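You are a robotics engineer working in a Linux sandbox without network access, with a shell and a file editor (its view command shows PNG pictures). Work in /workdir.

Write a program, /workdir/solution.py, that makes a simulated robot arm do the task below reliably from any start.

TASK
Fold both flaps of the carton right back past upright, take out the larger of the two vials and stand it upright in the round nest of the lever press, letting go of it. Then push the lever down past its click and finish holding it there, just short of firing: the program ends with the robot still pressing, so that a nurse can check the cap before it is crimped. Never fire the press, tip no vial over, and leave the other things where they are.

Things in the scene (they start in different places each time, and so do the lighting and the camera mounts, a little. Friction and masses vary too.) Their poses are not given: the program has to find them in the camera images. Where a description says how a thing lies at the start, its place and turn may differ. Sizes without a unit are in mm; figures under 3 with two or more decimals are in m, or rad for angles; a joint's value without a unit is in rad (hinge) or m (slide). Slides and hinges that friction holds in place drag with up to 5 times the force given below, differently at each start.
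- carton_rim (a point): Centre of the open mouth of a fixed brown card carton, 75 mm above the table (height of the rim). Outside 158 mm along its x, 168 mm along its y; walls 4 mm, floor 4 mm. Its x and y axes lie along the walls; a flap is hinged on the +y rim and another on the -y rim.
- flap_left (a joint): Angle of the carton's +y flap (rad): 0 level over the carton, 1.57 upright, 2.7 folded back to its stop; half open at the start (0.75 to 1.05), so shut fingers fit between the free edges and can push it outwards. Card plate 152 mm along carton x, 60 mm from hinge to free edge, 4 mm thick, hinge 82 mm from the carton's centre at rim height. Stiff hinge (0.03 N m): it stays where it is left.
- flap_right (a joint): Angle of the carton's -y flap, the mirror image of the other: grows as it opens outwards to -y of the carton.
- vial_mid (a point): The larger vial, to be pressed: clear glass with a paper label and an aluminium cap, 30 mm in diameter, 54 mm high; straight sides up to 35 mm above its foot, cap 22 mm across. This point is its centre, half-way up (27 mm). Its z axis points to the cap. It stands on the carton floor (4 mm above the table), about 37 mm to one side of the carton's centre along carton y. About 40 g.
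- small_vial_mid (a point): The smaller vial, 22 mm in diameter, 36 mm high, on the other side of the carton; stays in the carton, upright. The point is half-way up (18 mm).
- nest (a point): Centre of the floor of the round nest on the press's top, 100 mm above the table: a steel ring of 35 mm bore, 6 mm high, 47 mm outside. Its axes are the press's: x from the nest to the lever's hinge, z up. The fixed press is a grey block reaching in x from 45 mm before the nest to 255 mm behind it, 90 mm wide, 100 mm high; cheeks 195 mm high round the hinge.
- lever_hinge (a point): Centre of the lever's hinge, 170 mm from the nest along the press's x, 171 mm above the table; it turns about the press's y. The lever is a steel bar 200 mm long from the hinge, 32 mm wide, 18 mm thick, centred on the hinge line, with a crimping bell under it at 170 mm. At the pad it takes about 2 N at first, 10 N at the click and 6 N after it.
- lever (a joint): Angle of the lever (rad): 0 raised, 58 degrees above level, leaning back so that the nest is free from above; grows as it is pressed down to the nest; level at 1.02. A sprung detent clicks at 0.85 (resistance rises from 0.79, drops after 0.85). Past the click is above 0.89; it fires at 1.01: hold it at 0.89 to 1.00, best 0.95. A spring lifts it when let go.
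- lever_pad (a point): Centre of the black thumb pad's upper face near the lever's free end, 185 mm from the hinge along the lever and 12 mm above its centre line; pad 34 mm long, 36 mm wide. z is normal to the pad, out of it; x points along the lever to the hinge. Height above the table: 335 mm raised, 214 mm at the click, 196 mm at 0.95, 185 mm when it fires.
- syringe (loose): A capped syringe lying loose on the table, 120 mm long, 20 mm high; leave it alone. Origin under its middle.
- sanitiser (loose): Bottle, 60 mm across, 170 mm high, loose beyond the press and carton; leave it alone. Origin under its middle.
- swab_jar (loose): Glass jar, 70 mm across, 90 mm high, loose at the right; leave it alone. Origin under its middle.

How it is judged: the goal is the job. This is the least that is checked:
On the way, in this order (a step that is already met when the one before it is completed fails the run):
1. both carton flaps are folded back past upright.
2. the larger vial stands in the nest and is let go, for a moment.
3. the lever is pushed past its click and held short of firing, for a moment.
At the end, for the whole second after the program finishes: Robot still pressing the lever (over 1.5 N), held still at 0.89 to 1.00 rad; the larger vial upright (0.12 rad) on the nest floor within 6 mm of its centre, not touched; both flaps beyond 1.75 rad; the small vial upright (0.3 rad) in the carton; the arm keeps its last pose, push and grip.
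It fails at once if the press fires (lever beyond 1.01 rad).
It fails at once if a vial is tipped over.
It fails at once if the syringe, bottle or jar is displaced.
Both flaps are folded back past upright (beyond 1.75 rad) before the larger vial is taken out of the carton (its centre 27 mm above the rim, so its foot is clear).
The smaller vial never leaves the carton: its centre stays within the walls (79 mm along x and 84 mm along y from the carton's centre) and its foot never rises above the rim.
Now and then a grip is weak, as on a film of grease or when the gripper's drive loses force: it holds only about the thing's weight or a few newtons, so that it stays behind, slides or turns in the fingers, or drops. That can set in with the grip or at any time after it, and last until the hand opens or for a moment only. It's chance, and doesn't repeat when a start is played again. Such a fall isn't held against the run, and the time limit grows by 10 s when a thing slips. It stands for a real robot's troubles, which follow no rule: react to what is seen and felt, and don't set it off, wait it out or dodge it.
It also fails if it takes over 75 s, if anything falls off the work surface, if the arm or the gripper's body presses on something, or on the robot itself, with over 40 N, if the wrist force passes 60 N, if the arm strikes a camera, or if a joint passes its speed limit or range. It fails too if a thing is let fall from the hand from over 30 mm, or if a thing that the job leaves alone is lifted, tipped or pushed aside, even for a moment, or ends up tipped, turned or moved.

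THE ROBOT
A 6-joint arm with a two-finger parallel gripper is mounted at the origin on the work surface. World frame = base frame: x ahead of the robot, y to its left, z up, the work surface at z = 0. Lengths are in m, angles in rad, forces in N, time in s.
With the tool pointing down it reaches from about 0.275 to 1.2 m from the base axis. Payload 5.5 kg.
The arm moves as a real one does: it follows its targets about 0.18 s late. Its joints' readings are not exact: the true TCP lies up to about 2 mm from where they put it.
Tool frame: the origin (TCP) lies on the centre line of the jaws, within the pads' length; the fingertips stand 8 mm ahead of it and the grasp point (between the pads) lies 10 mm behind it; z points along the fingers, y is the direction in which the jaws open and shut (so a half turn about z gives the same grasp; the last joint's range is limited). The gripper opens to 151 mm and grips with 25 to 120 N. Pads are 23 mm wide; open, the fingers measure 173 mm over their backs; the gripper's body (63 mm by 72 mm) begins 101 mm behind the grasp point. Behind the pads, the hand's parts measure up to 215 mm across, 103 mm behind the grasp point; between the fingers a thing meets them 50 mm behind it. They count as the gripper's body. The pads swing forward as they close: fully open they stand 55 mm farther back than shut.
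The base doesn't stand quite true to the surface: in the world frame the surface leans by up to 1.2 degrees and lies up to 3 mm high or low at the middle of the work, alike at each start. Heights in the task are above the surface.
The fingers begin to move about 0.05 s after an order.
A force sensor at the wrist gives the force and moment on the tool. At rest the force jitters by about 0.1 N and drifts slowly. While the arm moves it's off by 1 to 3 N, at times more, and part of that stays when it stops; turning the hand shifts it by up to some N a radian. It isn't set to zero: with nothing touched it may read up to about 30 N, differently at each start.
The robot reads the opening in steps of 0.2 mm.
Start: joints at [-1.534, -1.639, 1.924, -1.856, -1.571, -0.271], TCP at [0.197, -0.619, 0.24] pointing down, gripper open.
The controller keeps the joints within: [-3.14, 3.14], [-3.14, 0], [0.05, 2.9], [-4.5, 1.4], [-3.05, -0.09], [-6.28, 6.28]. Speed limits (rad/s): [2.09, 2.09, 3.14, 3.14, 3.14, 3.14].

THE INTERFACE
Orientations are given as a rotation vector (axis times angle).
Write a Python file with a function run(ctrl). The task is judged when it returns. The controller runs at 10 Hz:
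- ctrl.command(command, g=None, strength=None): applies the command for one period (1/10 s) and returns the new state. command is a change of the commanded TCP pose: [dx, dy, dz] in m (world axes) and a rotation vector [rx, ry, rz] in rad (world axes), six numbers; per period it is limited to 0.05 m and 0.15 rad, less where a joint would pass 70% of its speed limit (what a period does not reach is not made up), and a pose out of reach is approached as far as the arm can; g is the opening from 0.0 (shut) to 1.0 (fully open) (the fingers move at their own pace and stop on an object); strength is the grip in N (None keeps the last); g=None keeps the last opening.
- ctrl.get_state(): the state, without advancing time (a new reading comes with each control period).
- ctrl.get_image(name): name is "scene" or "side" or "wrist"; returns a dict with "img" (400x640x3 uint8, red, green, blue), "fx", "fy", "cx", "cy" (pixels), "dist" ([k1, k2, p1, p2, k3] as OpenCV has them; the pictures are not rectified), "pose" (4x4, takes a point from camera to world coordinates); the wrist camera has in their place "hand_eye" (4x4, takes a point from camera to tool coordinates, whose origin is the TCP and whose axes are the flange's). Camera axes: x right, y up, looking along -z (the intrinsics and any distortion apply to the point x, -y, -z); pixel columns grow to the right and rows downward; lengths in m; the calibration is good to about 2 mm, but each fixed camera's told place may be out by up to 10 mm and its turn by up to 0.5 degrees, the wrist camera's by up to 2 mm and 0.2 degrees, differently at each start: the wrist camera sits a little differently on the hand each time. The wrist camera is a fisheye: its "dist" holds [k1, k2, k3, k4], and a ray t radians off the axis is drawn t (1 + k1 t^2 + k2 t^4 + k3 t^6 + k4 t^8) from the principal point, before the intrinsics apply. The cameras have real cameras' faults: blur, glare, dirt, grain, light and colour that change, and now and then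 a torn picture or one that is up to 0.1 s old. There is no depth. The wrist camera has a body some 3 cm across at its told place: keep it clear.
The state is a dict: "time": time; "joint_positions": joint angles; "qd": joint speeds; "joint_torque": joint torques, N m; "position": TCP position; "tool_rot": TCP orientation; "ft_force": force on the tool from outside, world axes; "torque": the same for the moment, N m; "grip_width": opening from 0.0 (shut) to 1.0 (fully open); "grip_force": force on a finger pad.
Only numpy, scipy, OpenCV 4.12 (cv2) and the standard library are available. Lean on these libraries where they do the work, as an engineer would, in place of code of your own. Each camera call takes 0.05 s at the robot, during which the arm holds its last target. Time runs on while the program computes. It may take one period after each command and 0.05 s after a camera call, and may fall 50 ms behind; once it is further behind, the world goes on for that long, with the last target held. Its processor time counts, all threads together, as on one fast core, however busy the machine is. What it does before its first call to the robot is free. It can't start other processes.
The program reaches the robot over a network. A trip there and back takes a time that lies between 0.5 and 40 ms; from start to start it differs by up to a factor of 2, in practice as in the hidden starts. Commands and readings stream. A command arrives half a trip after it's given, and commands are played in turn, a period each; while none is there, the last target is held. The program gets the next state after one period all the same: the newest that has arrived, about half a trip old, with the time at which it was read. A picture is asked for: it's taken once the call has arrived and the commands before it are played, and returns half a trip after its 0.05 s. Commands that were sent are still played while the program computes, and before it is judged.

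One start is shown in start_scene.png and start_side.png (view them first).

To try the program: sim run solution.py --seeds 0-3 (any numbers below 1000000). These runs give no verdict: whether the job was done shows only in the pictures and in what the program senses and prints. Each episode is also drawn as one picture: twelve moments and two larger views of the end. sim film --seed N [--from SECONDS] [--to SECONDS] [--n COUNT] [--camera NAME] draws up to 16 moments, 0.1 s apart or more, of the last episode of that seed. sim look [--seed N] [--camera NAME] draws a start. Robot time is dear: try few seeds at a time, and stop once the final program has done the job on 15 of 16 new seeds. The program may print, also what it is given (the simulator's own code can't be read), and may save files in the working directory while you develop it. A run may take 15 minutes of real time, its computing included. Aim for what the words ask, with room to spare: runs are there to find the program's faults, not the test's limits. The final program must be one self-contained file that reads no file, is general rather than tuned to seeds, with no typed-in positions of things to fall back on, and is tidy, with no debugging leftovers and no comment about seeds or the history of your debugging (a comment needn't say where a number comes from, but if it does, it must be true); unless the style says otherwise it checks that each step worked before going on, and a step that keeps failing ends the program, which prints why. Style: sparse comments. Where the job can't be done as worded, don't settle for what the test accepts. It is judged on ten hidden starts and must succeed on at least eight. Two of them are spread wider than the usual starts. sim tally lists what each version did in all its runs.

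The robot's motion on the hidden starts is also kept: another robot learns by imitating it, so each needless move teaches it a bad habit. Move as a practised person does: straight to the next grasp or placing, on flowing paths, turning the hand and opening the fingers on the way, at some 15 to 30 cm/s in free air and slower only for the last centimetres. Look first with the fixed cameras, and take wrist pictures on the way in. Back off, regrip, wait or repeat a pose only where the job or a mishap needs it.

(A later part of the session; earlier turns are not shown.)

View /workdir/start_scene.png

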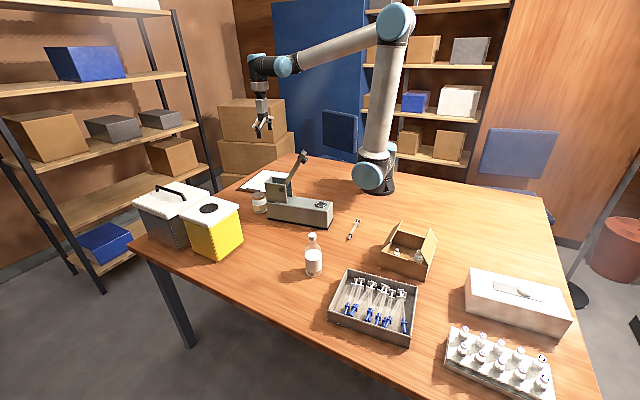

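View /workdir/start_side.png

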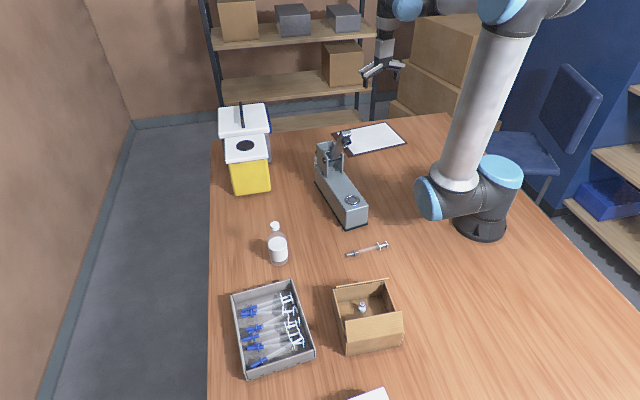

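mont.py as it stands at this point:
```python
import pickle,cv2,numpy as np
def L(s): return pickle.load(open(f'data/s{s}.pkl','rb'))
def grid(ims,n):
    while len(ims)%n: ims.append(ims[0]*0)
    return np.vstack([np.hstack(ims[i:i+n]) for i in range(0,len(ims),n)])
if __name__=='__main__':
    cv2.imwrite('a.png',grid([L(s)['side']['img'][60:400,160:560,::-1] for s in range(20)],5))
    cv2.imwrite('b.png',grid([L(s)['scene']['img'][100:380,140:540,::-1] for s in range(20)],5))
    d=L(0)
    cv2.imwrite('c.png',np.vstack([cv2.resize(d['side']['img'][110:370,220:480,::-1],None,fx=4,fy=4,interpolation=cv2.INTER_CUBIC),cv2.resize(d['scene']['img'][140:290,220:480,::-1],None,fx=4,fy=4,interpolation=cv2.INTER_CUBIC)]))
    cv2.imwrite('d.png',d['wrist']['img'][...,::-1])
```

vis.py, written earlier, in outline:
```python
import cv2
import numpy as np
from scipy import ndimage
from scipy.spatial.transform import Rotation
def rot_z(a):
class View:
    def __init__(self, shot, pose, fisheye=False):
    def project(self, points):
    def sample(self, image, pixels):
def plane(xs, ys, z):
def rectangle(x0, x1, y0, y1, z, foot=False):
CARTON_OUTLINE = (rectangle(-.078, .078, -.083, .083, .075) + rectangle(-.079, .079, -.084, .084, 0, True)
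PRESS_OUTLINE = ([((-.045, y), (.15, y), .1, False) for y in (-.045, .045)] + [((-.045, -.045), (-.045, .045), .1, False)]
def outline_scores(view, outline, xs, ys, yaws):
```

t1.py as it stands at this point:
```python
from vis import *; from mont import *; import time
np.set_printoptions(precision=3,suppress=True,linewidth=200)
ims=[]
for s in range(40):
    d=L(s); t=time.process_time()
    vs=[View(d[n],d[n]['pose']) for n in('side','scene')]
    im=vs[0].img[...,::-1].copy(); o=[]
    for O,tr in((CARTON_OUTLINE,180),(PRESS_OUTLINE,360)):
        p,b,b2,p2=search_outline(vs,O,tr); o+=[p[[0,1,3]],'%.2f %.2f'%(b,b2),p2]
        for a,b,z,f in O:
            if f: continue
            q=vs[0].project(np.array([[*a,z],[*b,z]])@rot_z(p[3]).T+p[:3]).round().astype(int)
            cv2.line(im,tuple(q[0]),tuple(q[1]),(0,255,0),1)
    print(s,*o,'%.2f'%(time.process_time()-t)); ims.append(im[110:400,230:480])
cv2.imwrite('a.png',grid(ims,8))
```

```bash
cd /workdir; cat > vis.py <<'E'
"""Open the carton, stand the larger vial in the press's nest, and hold the lever just past its click."""
import cv2
import numpy as np
from scipy import ndimage
from scipy.spatial.transform import Rotation

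cv2.setNumThreads(1)

PERIOD = 0.1
FULL_OPENING = 0.151
TIP_AHEAD, PAD_HALF = 0.008, 0.0115
RIM, FLOOR, FLAP_HINGE, FLAP_LENGTH = 0.075, 0.004, 0.082, 0.060
PRESS_TOP, LEVER_HINGE, LEVER_LEVEL = 0.100, np.array([0.170, 0, 0.171]), 1.02
UP = np.array([0, 0, 1.0])


class StepFailed(Exception):
    pass


def rot_z(angle):
    c, s = np.cos(angle), np.sin(angle)
    return np.array([[c, -s, 0], [s, c, 0], [0, 0, 1.0]])


def to_world(pose, points):
    """A pose is (x, y, z, yaw, joints...), with its origin on the table."""
    return np.asarray(points) @ rot_z(pose[3]).T + pose[:3]


def to_local(pose, points):
    return (np.asarray(points) - pose[:3]) @ rot_z(pose[3])


def plane(xs, ys, z):
    x, y = np.meshgrid(xs, ys, indexing="ij")
    return np.stack([x, y, np.full_like(x, z)], -1)


# ---------------------------------------------------------------- shapes

def box(low, high, axes=np.eye(3), origin=np.zeros(3)):
    return np.array(low), np.array(high), axes, origin


def blocked(points, eye, boxes):
    hidden = np.zeros(len(points), bool)
    for low, high, axes, origin in boxes:
        start, ray = (points - origin) @ axes, (eye - points) @ axes + 1e-12
        a, b = (low + 3e-4 - start) / ray, (high - 3e-4 - start) / ray
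        hidden |= np.maximum(np.minimum(a, b).max(1), 0) < np.minimum(np.maximum(a, b).min(1), 1)
    return hidden


def chain(corners, spacing=0.008):
    """Short segments (n, 2, 3) along a line through the corners."""
    pieces = []
    for a, b in zip(corners[:-1], corners[1:]):
        p = np.linspace(a, b, int(np.linalg.norm(np.subtract(a, b)) / spacing) + 2)
        pieces.append(np.stack([p[:-1], p[1:]], 1))
    return np.concatenate(pieces)


def rectangle(x0, x1, y, z):
    return [(x0, -y, z), (x1, -y, z), (x1, y, z), (x0, y, z), (x0, -y, z)]


def circle(radius, z, count=36):
    a = np.linspace(0, 2 * np.pi, count + 1)
    return np.stack([radius * np.cos(a), radius * np.sin(a), np.full_like(a, z)], 1)


def posts(xs, y, z0, z1):
    return [[(x, s * y, z0), (x, s * y, z1)] for x in xs for s in (-1, 1)]


def edges(*lines):
    return np.concatenate([chain(line) for line in lines])


CARTON_EDGES = edges(rectangle(-.079, .079, .084, 0), rectangle(-.075, .075, .080, FLOOR),
                     rectangle(-.079, .079, .084, RIM), rectangle(-.075, .075, .080, RIM),
                     *posts((-.079, .079), .084, 0, RIM), *posts((-.075, .075), .080, FLOOR, RIM))
CARTON_WALLS = [box((-.079, -.084, 0), (-.075, .084, RIM)), box((.075, -.084, 0), (.079, .084, RIM)),
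                box((-.079, -.084, 0), (.079, -.080, RIM)), box((-.079, .080, 0), (.079, .084, RIM))]
FLAP_EDGES = edges(*[[(-.076, 0, z), (-.076, FLAP_LENGTH, z), (.076, FLAP_LENGTH, z), (.076, 0, z)]
                     for z in (-.002, .002)])


def flap_shape(side, angle):
    c, s = -side * np.cos(angle), np.sin(angle)
    axes, hinge = np.array([[1, 0, 0], [0, c, -s], [0, s, c]]), np.array([0, side * FLAP_HINGE, RIM])
    return FLAP_EDGES @ axes.T + hinge, [box((-.076, 0, -.002), (.076, FLAP_LENGTH, .002), axes, hinge)]


def carton_shape(left, right):
    (a, solid_a), (b, solid_b) = flap_shape(1, left), flap_shape(-1, right)
    return np.concatenate([CARTON_EDGES, a, b]), CARTON_WALLS + solid_a + solid_b


LEVER_AXES = Rotation.from_rotvec([0, LEVER_LEVEL, 0]).as_matrix()
PRESS_EDGES = edges(rectangle(-.044, .254, .0445, PRESS_TOP - .001), rectangle(-.046, .256, .046, .005),
                    *posts((-.044, .254), .044, .008, PRESS_TOP), circle(.0175, .106), circle(.0235, .106),
                    *[[(.145, y, .1), (.145, y, .195), (.25, y, .195), (.25, y, .1)] for y in (-.04, .04)],
                    *[np.array(rectangle(-.2, -.03, .016, z)) @ LEVER_AXES.T + LEVER_HINGE for z in (-.009, .009)])
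PRESS_SOLIDS = [box((-.044, -.044, 0), (.254, .044, PRESS_TOP - .001)), box((.145, -.04, .1), (.25, .04, .195)),
                box((-.2, -.016, -.009), (0, .016, .009), LEVER_AXES, LEVER_HINGE)]


def press_shape():
    return PRESS_EDGES, PRESS_SOLIDS


def hand_solids(axes, origin, opening):
    half = opening / 2
    return [box((-x, -y, z0), (x, y, z1), axes, origin)
            for x, y, z0, z1 in ((.017, half + .016, -.06, .018), (.022, half + .045, -.13, -.035))]


# ---------------------------------------------------------------- seeing

class View:
    def __init__(self, shot, pose, solids=()):
        self.img = shot["img"]
        self.focal = np.array([shot["fx"], shot["fy"]])
        self.centre = np.array([shot["cx"], shot["cy"]])
        self.dist = np.asarray(shot["dist"])
        self.fisheye = "hand_eye" in shot
        self.axes, self.eye = np.array(pose)[:3, :3], np.array(pose)[:3, 3]
        self.solids = solids
        self.log = cv2.log(cv2.GaussianBlur(self.img.astype(np.float32), (0, 0), 0.7) + 15)
        self.warmth = self.log[..., 0] - self.log[..., 2]
        middle = self.log[80:320:4, 160:480]
        self.grain = max(np.median(np.linalg.norm(middle[:, 2:] - middle[:, :-2], axis=2)) / 2, 0.008)

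    def project(self, points):
        p = (np.asarray(points) - self.eye) @ self.axes
        x, y, z = p[..., 0], -p[..., 1], -p[..., 2]
        if self.fisheye:
            r = np.hypot(x, y) + 1e-12
            t = np.arctan2(r, z)
            s = t * np.polyval([*self.dist[::-1], 1], t * t) / r
            u, v = x * s, y * s
        else:
            k1, k2, p1, p2, k3 = self.dist
            x, y = x / z, y / z
            r2 = np.minimum(x * x + y * y, 2.0)
            s = np.polyval([k3, k2, k1, 1], r2)
            u = x * s + 2 * p1 * x * y + p2 * (r2 + 2 * x * x)
            v = y * s + 2 * p2 * x * y + p1 * (r2 + 2 * y * y)
        return np.stack([u, v], -1) * self.focal + self.centre

    def visible(self, pose, segments, solids):
        local = segments.mean(1)
        world = to_world(pose, local)
        px = self.project(world)
        inside = ((px > 4) & (px < np.array(self.img.shape[1::-1]) - 5)).all(1)
        return inside & ~blocked(local, to_local(pose, self.eye), solids) & ~blocked(world, self.eye, self.solids)

    def edge_profiles(self, segments, offsets):
        """Pixel, normal, and edge strength (0 to 1) at each offset along the normal, for each segment."""
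        ends = self.project(segments)
        px, along = ends.mean(1), ends[:, 1] - ends[:, 0]
        along /= np.linalg.norm(along, axis=1, keepdims=True) + 1e-9
        normal = along[:, ::-1] * [1, -1]
        across = px[:, None] + offsets[:, None] * normal[:, None]
        colour = sum(sample(self.log, across + k * along[:, None]) for k in (-1.5, 0, 1.5)) / 3
        slope = np.linalg.norm(np.gradient(colour, offsets[1] - offsets[0], axis=1), axis=2)
        return px, normal, slope / (slope + 3 * self.grain)


def sample(image, pixels):
    return cv2.remap(image, pixels.astype(np.float32), None, cv2.INTER_LINEAR, borderMode=cv2.BORDER_REPLICATE)


def edge_support(view, pose, segments, solids):
    """By how much the picture's edges are stronger on the shape's edges than beside them."""
    seen = view.visible(pose, segments, solids)
    if seen.sum() < 8:
        return 0.0
    strength = view.edge_profiles(to_world(pose, segments[seen]), np.arange(-8, 8.1, 0.5))[2]
    return float(np.mean(strength[:, 15:18].max(1) - np.median(strength, axis=1)))


def fit_shape(view, shape, guess, spread, reaches):
    """Pull a shape's edges onto the picture's, searching a shrinking number of pixels."""
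    pose, spread = guess.copy(), np.asarray(spread)
    for reach in reaches:
        segments, solids = shape(*pose[4:])
        seen = view.visible(pose, segments, solids)
        if seen.sum() < 8:
            break
        offsets = np.arange(-2 * reach - 1, 2 * reach + 1.1, 0.5)
        px, normal, strength = view.edge_profiles(to_world(pose, segments[seen]), offsets)
        before, here, after = strength[:, :-2], strength[:, 1:-1], strength[:, 2:]
        merit = ((here > before) & (here >= after)) * here ** 2 * np.exp(-0.5 * (offsets[1:-1] / reach) ** 2)
        best = np.arange(len(px)), merit.argmax(1)
        bend = np.maximum(2 * here[best] - before[best] - after[best], 1e-6)
        miss = offsets[1:-1][best[1]] + np.clip(0.25 * (after[best] - before[best]) / bend, -.25, .25)
        nudged = [view.project(to_world(p, shape(*p[4:])[0][seen])).mean(1) for p in pose + 0.01 * np.diag(spread)]
        jacobian = 100 * ((nudged - px) * normal).sum(2).T
        step = np.zeros(len(pose))
        for scale in (reach, reach / 2, reach / 2):
            weighted = jacobian.T * merit[best] / (1 + ((miss - jacobian @ step) / scale) ** 2)
            step = np.linalg.solve(weighted @ jacobian + reach * np.eye(len(pose)),
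                                   weighted @ miss + reach * (guess - pose) / spread)
        pose = pose + step * spread
    return pose, edge_support(view, pose, *shape(*pose[4:]))


class TableSearch:
    """Slides level outlines, at every turn, over the arm's workspace as the fixed cameras see it."""
    STEP, MARGIN = 0.006, 48
    XS, YS = np.arange(.22, 1.0, STEP), np.arange(-.65, .65, STEP)

    def __init__(self, views):
        self.views = views
        self.layers = [{} for _ in views]
        self.tensors = []
        for view in views:
            gx, gy = (cv2.Sobel(view.log, cv2.CV_32F, *order, scale=1 / 8) for order in ((1, 0), (0, 1)))
            products = [cv2.transform(a * b, np.ones((1, 3))) for a, b in ((gx, gx), (gx, gy), (gy, gy))]
            self.tensors.append(cv2.GaussianBlur(cv2.merge(products), (0, 0), 0.8))

    def layer(self, camera, z):
        """Edge strength, doubled edge direction and brownness on the level plane at height z."""
        if z not in self.layers[camera]:
            view = self.views[camera]
            px = view.project(plane(self.XS, self.YS, z)).astype(np.float32)
            a, b, c = cv2.split(sample(self.tensors[camera], px))
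            dx, dy = (cv2.split(d) for d in np.gradient(px, axis=(0, 1)))
            xx, xy, yy = (a * p[0] * q[0] + b * (p[0] * q[1] + p[1] * q[0]) + c * p[1] * q[1]
                          for p, q in ((dx, dx), (dx, dy), (dy, dy)))
            warmth = cv2.blur(sample(view.warmth, px), (3, 3))
            self.layers[camera][z] = ((a + c) / (a + c + float(6 * view.grain ** 2)),
                                      (yy - xx) / (xx + yy + 1e-12), -2 * xy / (xx + yy + 1e-12),
                                      np.clip(2 * warmth / np.median(warmth[::3, ::3]) - 0.5, 0, 1))
        return self.layers[camera][z]

    def scores(self, camera, lines, patches, yaws):
        maps = {}
        scores = np.zeros((len(yaws), len(self.XS), len(self.YS)), np.float32)
        strokes = [chain(pair, .014).mean(1) for line in lines for pair in zip(line[:-1], line[1:])]
        towards = self.views[camera].eye[:2] - [self.XS.mean(), self.YS.mean()]

        def add(score, image, points):
            for i, j in np.rint(points[:, :2] / self.STEP).astype(int) + self.MARGIN:
                score += image[i:i + len(self.XS), j:j + len(self.YS)]

        colours = [np.pad(self.layer(camera, p[0][2])[3] * (w / len(p)), self.MARGIN, "edge") for p, w in patches]
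        for score, yaw in zip(scores, yaws):
            turn, count = rot_z(yaw).T, 0
            for stroke in strokes:
                points, z = stroke @ turn, round(stroke[0, 2], 3)
                dx, dy, _ = points[-1] - points[0]
                if z < 0.01 and np.dot([dy, -dx], towards) < 0:
                    continue
                angle = round(np.degrees(np.arctan2(dy, dx))) % 180
                if (z, angle) not in maps:
                    strength, cos2, sin2, _ = self.layer(camera, z)
                    double = np.float32(np.radians(2 * angle))
                    match = np.maximum(cos2 * np.cos(double) + sin2 * np.sin(double), 0)
                    match = strength * match * match * match
                    maps[z, angle] = cv2.copyMakeBorder(match - 0.7 * cv2.blur(match, (11, 11)),
                                                        *[self.MARGIN] * 4, cv2.BORDER_CONSTANT)
                add(score, maps[z, angle], points)
                count += len(points)
            score /= count
            for colour, (points, _) in zip(colours, patches):
                add(score, colour, np.array(points) @ turn)
        return scores

    def candidates(self, lines, patches, degrees, count=3):
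        """The best placements, each as one pose per camera, since the cameras disagree a little."""
        yaws = np.radians(np.arange(*degrees, 5))
        scores = [self.scores(camera, lines, patches, yaws) for camera in range(len(self.views))]
        joint = sum(np.array([cv2.dilate(s, np.ones((5, 5)))[2:-2, 2:-2] for s in score]) for score in scores)
        for _ in range(count):
            k, i, j = np.unravel_index(joint.argmax(), joint.shape)
            peaks = [divmod(score[k, i:i + 5, j:j + 5].argmax(), 5) for score in scores]
            yield joint[k, i, j] / len(scores), [np.array([self.XS[i + a], self.YS[j + b], 0, yaws[k]]) for a, b in peaks]
            joint[np.arange(k - 3, k + 4) % len(yaws), max(i - 6, 0):i + 7, max(j - 6, 0):j + 7] = -1

    def find(self, name, shape, joints, lines, patches, degrees):
        results = []
        for score, poses in self.candidates(lines, patches, degrees):
            fits = [fit_shape(view, shape, np.append(pose, joints), [.01, .01, .0005, .06] + [.1] * len(joints), (2, 1.5, 1))
                    for view, pose in zip(self.views, poses)]
            results.append((score + np.mean([f[1] for f in fits]), np.mean([f[0] for f in fits], 0), fits))
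        self.results = sorted(results, key=lambda r: -r[0])
        return self.results[0][1]

    def carton(self):
        lines = [rectangle(-.078, .078, .083, RIM), rectangle(-.079, .079, .084, 0),
                 *[[(-.076, y, .122), (.076, y, .122)] for y in (-.045, .045)]]
        brown = [(x, y, RIM) for x in (-.06, 0, .06) for y in (-.06, .06)]
        return self.find("carton", carton_shape, [.9, .9], lines, [(brown, .2)], (-90, 90))

    def press(self):
        lines = [rectangle(.145, -.045, .045, PRESS_TOP)[:4], rectangle(-.045, .255, .045, 0),
                 *[[(.145, y, .195), (.25, y, .195)] for y in (-.04, .04)], rectangle(-.02, .02, .02, PRESS_TOP)]
        grey = [(x, y, PRESS_TOP) for x in np.linspace(-.03, .24, 6) for y in (-.025, .025)]
        return self.find("press", press_shape, [], lines, [(grey, -.2)], (-270, 90))
E
cat > dbg.py <<'E'
from mont import *; import time,numpy as np
from vis import *
np.set_printoptions(precision=4,suppress=True,linewidth=200)
def draw(v,pose,sh,half=60,k=4,at=None):
    seg,sol=sh; seen=v.visible(pose,seg,sol); px=v.project(to_world(pose,seg[seen]))
    c=((px.min((0,1))+px.max((0,1)))/2 if at is None else v.project(at)).round()-half
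    im=cv2.warpAffine(v.img[...,::-1].copy(),np.array([[k,0,-c[0]*k],[0,k,-c[1]*k]],float),(2*half*k,2*half*k),flags=cv2.INTER_CUBIC)
    im=np.clip(im*min(3,230/np.percentile(im,98)),0,255).astype(np.uint8)
    for q in (px.mean(1)-c)*k: cv2.circle(im,tuple(q.round().astype(int)),1,(0,255,0),-1)
    return im
def wview(shot,s):
    T=np.eye(4);T[:3,:3]=Rotation.from_rotvec(s['tool_rot']).as_matrix();T[:3,3]=s['position']
    return View(shot,T@shot['hand_eye'],hand_solids(T[:3,:3],T[:3,3],s['grip_width']*.151))
E
cat > t1.py <<'E'
from dbg import *
ims=[]
for s in range(40):
    d=L(s); t=time.process_time()
    vs=[View(d[n],d[n]['pose']) for n in('side','scene')];S=TableSearch(vs);o=[]
    for f,sh in((S.carton,carton_shape),(S.press,press_shape)):
        p=f();r=S.results; F=r[0][2]
        o+=[p.round(3),'%.2f %.2f | %.2f %.2f (%.2f)'%(r[0][0],r[1][0],F[0][1],F[1][1],np.mean([x[1] for x in r[1][2]])),(F[0][0]-F[1][0])[[0,1,3]].round(3)]
        if s in(2,13,34): ims+=[draw(v,f[0],sh(*f[0][4:])) for v,f in zip(vs,F)]
    print(s,*o,'%.2f'%(time.process_time()-t))
cv2.imwrite('a.png',grid(ims,4))
ims=[]
for f in('552','532'):
    d=pickle.load(open(f'data/e_{f}.pkl','rb'));S=TableSearch([View(s,s['pose']) for s in d['sh']]);C=S.carton();P=S.press();print(C,P)
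    for tag,shot,s,_ in d['shots']:
        t=time.process_time();v=wview(shot,s)
        if tag=='c2': C[4:]=2.2
        if tag[0]=='p': p,q=fit_shape(v,press_shape,P,[.01,.01,.005,.03],(6,4,3,2,1.5,1,1));sh=press_shape()
        else: p,q=fit_shape(v,carton_shape,C,[.01,.01,.005,.03,.2,.2],(6,4,3,2,1.5,1,1));sh=carton_shape(*p[4:])
        print(tag,p,q,time.process_time()-t);ims.append(draw(v,p,sh,*((60,4) if tag[0]=='p' else (80,3))))
cv2.imwrite('b.png',grid(ims,4))
E
export OPENBLAS_NUM_THREADS=1; python3 t1.py
```

View /workdir/a.png

View /workdir/b.png

```text
0 [ 0.553  0.165  0.    -0.282  0.87   0.971] 0.85 0.57 | 0.37 0.32 (0.18) [ 0.012  0.008 -0.02 ] [ 0.456 -0.106 -0.    -1.427] 0.62 0.45 | 0.28 0.30 (0.21) [ 0.013  0.016 -0.012] 0.47
1 [ 0.53   0.151 -0.     0.101  0.876  0.795] 1.01 0.76 | 0.34 0.40 (0.23) [-0.011 -0.002 -0.006] [ 0.635 -0.096 -0.    -1.686] 0.64 0.62 | 0.34 0.20 (0.29) [-0.016  0.003 -0.009] 0.43
2 [ 0.552  0.307 -0.    -0.087  0.9    0.94 ] 0.97 0.71 | 0.33 0.34 (0.21) [ 0.007 -0.001 -0.026] [ 0.619 -0.067 -0.    -1.628] 0.65 0.54 | 0.28 0.32 (0.19) [ 0.005  0.003 -0.032] 0.47
3 [ 0.564  0.139 -0.    -0.008  1.025  0.914] 0.99 0.70 | 0.37 0.35 (0.21) [-0.007 -0.003  0.012] [ 0.583 -0.065  0.    -1.422] 0.63 0.43 | 0.27 0.33 (0.16) [-0.01  -0.002 -0.005] 0.42
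4 [ 0.555  0.156 -0.    -0.245  0.867  0.928] 0.84 0.62 | 0.32 0.39 (0.23) [0.014 0.005 0.015] [ 0.505 -0.187  0.    -1.284] 0.64 0.46 | 0.31 0.32 (0.23) [ 0.011  0.015 -0.012] 0.41
5 [0.468 0.291 0.    0.009 0.995 0.924] 0.92 0.65 | 0.37 0.36 (0.20) [0.008 0.003 0.016] [ 0.594 -0.174 -0.    -1.374] 0.54 0.39 | 0.25 0.29 (0.17) [0.001 0.014 0.035] 0.42
6 [ 0.636  0.182 -0.    -0.205  0.957  0.858] 0.86 0.64 | 0.36 0.33 (0.18) [-0.004  0.008 -0.011] [ 0.65  -0.042  0.    -1.392] 0.61 0.38 | 0.27 0.33 (0.16) [-0.01   0.009  0.008] 0.41
7 [ 0.458  0.202  0.    -0.037  0.902  0.928] 0.93 0.70 | 0.34 0.35 (0.21) [ 0.009 -0.007 -0.01 ] [ 0.523 -0.039 -0.    -1.571] 0.62 0.49 | 0.24 0.32 (0.23) [ 0.008 -0.006 -0.01 ] 0.46
8 [0.582 0.341 0.    0.092 0.892 0.928] 0.98 0.69 | 0.32 0.43 (0.22) [-0.022 -0.012  0.004] [ 0.436 -0.161 -0.    -1.393] 0.68 0.47 | 0.30 0.32 (0.18) [-0.024 -0.019  0.01 ] 0.43
9 [ 0.476  0.153 -0.     0.044  0.987  0.855] 0.90 0.72 | 0.29 0.37 (0.27) [ 0.001  0.005 -0.008] [ 0.542 -0.056 -0.    -1.312] 0.65 0.41 | 0.26 0.33 (0.16) [0.004 0.013 0.027] 0.43
10 [0.604 0.295 0.    0.006 1.027 0.869] 0.98 0.75 | 0.29 0.45 (0.24) [-0.006  0.     0.009] [ 0.494 -0.168 -0.    -1.377] 0.67 0.47 | 0.31 0.31 (0.19) [-0.007  0.003 -0.004] 0.42
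11 [ 0.503  0.316  0.    -0.012  0.96   0.943] 1.00 0.74 | 0.31 0.42 (0.23) [ 0.01   0.001 -0.008] [ 0.508 -0.215  0.    -1.786] 0.70 0.62 | 0.37 0.29 (0.28) [0.009 0.005 0.005] 0.41
12 [ 0.436  0.281  0.    -0.063  0.908  0.915] 1.00 0.74 | 0.38 0.39 (0.24) [-0.012 -0.004  0.004] [ 0.513 -0.205 -0.    -1.635] 0.64 0.55 | 0.26 0.30 (0.24) [-0.01  -0.009  0.026] 0.42
13 [0.455 0.36  0.    0.167 0.874 0.925] 0.90 0.66 | 0.31 0.37 (0.19) [-0.012 -0.008  0.008] [ 0.553 -0.076  0.    -1.391] 0.65 0.45 | 0.25 0.33 (0.17) [-0.006 -0.008 -0.018] 0.47
14 [ 0.634  0.096 -0.     0.09   0.943  0.858] 0.83 0.60 | 0.34 0.31 (0.18) [ 0.007 -0.009  0.005] [ 0.485 -0.112 -0.    -1.659] 0.56 0.50 | 0.24 0.29 (0.26) [-0.005 -0.006  0.024] 0.42
15 [ 0.479  0.143 -0.    -0.43   0.946  0.893] 0.95 0.67 | 0.35 0.40 (0.22) [-0.015  0.005 -0.029] [ 0.563 -0.11  -0.    -1.85 ] 0.71 0.61 | 0.31 0.31 (0.26) [-0.013 -0.003  0.006] 0.42
16 [ 0.441  0.268 -0.     0.124  1.016  0.946] 0.88 0.70 | 0.35 0.39 (0.27) [-0.003 -0.02   0.009] [ 0.545 -0.224 -0.    -1.296] 0.61 0.46 | 0.29 0.26 (0.19) [-0.013 -0.028 -0.02 ] 0.41
17 [0.51  0.228 0.    0.01  0.828 0.915] 0.91 0.68 | 0.33 0.40 (0.24) [-0.014 -0.007  0.011] [ 0.591 -0.13  -0.    -1.399] 0.54 0.44 | 0.26 0.28 (0.21) [-0.016 -0.011  0.021] 0.41
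18 [ 0.457  0.304 -0.    -0.175  0.786  0.963] 0.96 0.67 | 0.30 0.41 (0.20) [-0.015  0.003  0.016] [ 0.456 -0.132 -0.    -1.316] 0.66 0.42 | 0.27 0.31 (0.19) [-0.013 -0.001 -0.023] 0.41
19 [ 0.616  0.238 -0.    -0.383  0.9    0.901] 0.94 0.64 | 0.35 0.38 (0.21) [ 0.02  -0.     0.013] [ 0.62  -0.109  0.    -1.457] 0.64 0.44 | 0.24 0.34 (0.18) [ 0.014  0.002 -0.017] 0.42
20 [0.45  0.278 0.    0.089 1.006 0.948] 1.00 0.74 | 0.36 0.42 (0.23) [ 0.004 -0.005  0.02 ] [ 0.537 -0.187 -0.    -1.85 ] 0.67 0.61 | 0.32 0.30 (0.27) [0.008 0.    0.031] 0.41
21 [ 0.585  0.179 -0.    -0.433  0.889  0.846] 0.77 0.54 | 0.29 0.35 (0.20) [-0.001  0.008  0.015] [ 0.571 -0.094 -0.    -1.372] 0.59 0.42 | 0.29 0.31 (0.18) [-0.006  0.014 -0.008] 0.40
22 [ 0.535  0.243 -0.    -0.009  0.982  0.888] 0.92 0.71 | 0.26 0.35 (0.21) [ 0.004 -0.008 -0.003] [ 0.605 -0.051  0.    -1.735] 0.70 0.61 | 0.30 0.31 (0.25) [ 0.    -0.007  0.008] 0.40
23 [ 0.606  0.222 -0.    -0.192  0.867  0.931] 0.99 0.73 | 0.39 0.36 (0.22) [-0.002 -0.012  0.028] [ 0.44  -0.019  0.    -1.694] 0.60 0.39 | 0.25 0.33 (0.18) [-0.003 -0.013 -0.003] 0.40
24 [0.444 0.293 0.    0.111 0.953 0.826] 1.01 0.76 | 0.34 0.44 (0.30) [-0.003 -0.012  0.004] [ 0.484 -0.147 -0.    -1.394] 0.66 0.45 | 0.29 0.31 (0.19) [-0.001 -0.01  -0.008] 0.39
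25 [ 0.52   0.092  0.    -0.141  0.934  0.94 ] 0.98 0.70 | 0.36 0.41 (0.22) [-0.01   0.005 -0.008] [ 0.593 -0.137  0.    -1.798] 0.73 0.63 | 0.33 0.30 (0.25) [-0.008  0.004  0.018] 0.44
26 [ 0.47   0.242 -0.     0.202  0.786  0.984] 0.93 0.61 | 0.30 0.43 (0.17) [-0.004 -0.004 -0.001] [ 0.489 -0.157 -0.    -1.76 ] 0.71 0.54 | 0.32 0.33 (0.24) [-0.01  -0.003 -0.016] 0.42
27 [ 0.504  0.231 -0.    -0.19   0.862  0.939] 0.90 0.71 | 0.38 0.37 (0.28) [-0.026 -0.003  0.005] [ 0.637 -0.094 -0.    -1.693] 0.69 0.59 | 0.34 0.32 (0.27) [-0.026 -0.006  0.   ] 0.41
28 [ 0.602  0.171  0.    -0.25   0.866  0.856] 1.03 0.68 | 0.44 0.36 (0.18) [-0.007 -0.005 -0.009] [ 0.603 -0.062 -0.    -1.293] 0.59 0.43 | 0.26 0.30 (0.18) [-0.006 -0.009  0.001] 0.43
29 [ 0.401  0.296  0.    -0.002  0.857  0.978] 1.08 0.78 | 0.38 0.42 (0.25) [-0.019  0.009  0.015] [ 0.594 -0.129 -0.    -1.495] 0.63 0.46 | 0.27 0.29 (0.21) [-0.017  0.013  0.006] 0.44
30 [0.438 0.338 0.    0.195 0.962 0.928] 0.90 0.68 | 0.33 0.37 (0.20) [-0.003 -0.013  0.021] [ 0.635  0.018  0.    -1.584] 0.67 0.45 | 0.26 0.30 (0.17) [ 0.003 -0.013 -0.007] 0.42
31 [ 0.583  0.122  0.    -0.163  0.782  0.912] 0.99 0.70 | 0.38 0.37 (0.23) [-0.005 -0.002  0.016] [ 0.555 -0.216 -0.    -1.609] 0.67 0.65 | 0.30 0.30 (0.30) [-0.005 -0.004 -0.021] 0.43
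32 [0.458 0.29  0.    0.144 0.943 0.886] 0.97 0.64 | 0.33 0.42 (0.19) [0.014 0.004 0.002] [ 0.592 -0.011  0.    -1.635] 0.68 0.46 | 0.27 0.35 (0.17) [ 0.013  0.012 -0.005] 0.43
33 [ 0.574  0.294 -0.    -0.165  0.979  0.976] 0.99 0.71 | 0.40 0.36 (0.25) [-0.002  0.001  0.008] [ 0.614 -0.115  0.    -1.866] 0.70 0.54 | 0.31 0.31 (0.25) [-0.002  0.009  0.024] 0.42
34 [0.496 0.358 0.    0.044 1.012 1.011] 0.80 0.62 | 0.28 0.39 (0.21) [-0.001  0.007 -0.041] [ 0.575  0.011 -0.    -1.339] 0.57 0.37 | 0.25 0.33 (0.17) [-0.009  0.005  0.001] 0.46
35 [ 0.43   0.116 -0.     0.026  0.848  0.837] 0.91 0.74 | 0.32 0.38 (0.28) [-0.002  0.013  0.01 ] [ 0.594 -0.145 -0.    -1.868] 0.73 0.63 | 0.35 0.30 (0.25) [-0.005  0.02   0.009] 0.42
36 [ 0.472  0.196  0.    -0.154  0.85   0.874] 1.02 0.76 | 0.36 0.39 (0.25) [-0.009 -0.014  0.009] [ 0.453 -0.151 -0.    -1.746] 0.71 0.57 | 0.32 0.32 (0.23) [-0.011 -0.018  0.012] 0.42
37 [ 0.62   0.25  -0.    -0.069  0.853  0.857] 1.04 0.74 | 0.40 0.38 (0.23) [-0.009 -0.009  0.003] [ 0.499 -0.229 -0.    -1.471] 0.56 0.43 | 0.28 0.26 (0.20) [-0.007 -0.011  0.021] 0.42
38 [ 0.638  0.214  0.    -0.031  0.931  0.923] 0.99 0.72 | 0.31 0.38 (0.20) [ 0.01   0.013 -0.001] [ 0.502 -0.     0.    -1.656] 0.65 0.45 | 0.26 0.32 (0.18) [0.008 0.023 0.002] 0.42
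39 [ 0.535  0.291 -0.    -0.079  0.921  0.933] 1.00 0.79 | 0.36 0.43 (0.33) [-0.008 -0.008  0.007] [ 0.658 -0.085  0.    -1.753] 0.66 0.56 | 0.33 0.30 (0.26) [-0.006 -0.01   0.024] 0.42
[ 0.5528  0.1647  0.     -0.2814  0.8741  0.97  ] [ 0.4557 -0.1059 -0.     -1.4273]
p0 [ 0.4596 -0.1113 -0.0025 -1.4282] 0.3217817544937134 0.018846784000000838
p1 [ 0.4632 -0.1134 -0.0032 -1.4255] 0.36187830567359924 0.015380120999999747
p2 [ 0.4634 -0.1136 -0.0037 -1.4317] 0.25034087896347046 0.01410234000000088
p3 [ 0.4635 -0.1138 -0.0036 -1.4364] 0.17896071076393127 0.014738141999998788
c0 [ 0.563   0.1657  0.0049 -0.2801  0.7734  1.0386] 0.3334037959575653 0.021358945999999435
c1 [ 0.5638  0.166   0.0029 -0.281   0.7774  0.97  ] 0.4449986517429352 0.018002544000001564
c2 [ 0.5594  0.1661  0.0025 -0.2972  2.0638  2.2   ] 0.22531874477863312 0.019167714999998253
c3 [ 0.5631  0.1648 -0.0004 -0.2825  2.0636  2.2   ] 0.26332107186317444 0.022148287000000266
[ 0.5299  0.1512 -0.      0.1015  0.8776  0.7951] [ 0.6353 -0.0948  0.     -1.6852]
p0 [ 0.627  -0.0965  0.0005 -1.6871] 0.3028234839439392 0.017976794000002627
p1 [ 0.6287 -0.0996 -0.0045 -1.6824] 0.3489072620868683 0.013904001000000221
p2 [ 0.6285 -0.0996 -0.0011 -1.6807] 0.20260502398014069 0.015145772000000335
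p3 [ 0.6287 -0.1    -0.0033 -1.6756] 0.17863234877586365 0.014049091000000402
c0 [0.5265 0.1504 0.0028 0.1113 0.8946 0.7591] 0.35902491211891174 0.021052065999999314
c1 [0.5269 0.1499 0.0018 0.1121 0.9134 0.7951] 0.39838042855262756 0.01930523500000092
c2 [0.5268 0.1495 0.0004 0.1096 2.2457 2.2   ] 0.3807242512702942 0.020894945999998527
c3 [0.5263 0.1493 0.0006 0.1092 2.3088 2.2   ] 0.32470279932022095 0.019805874999999418
```

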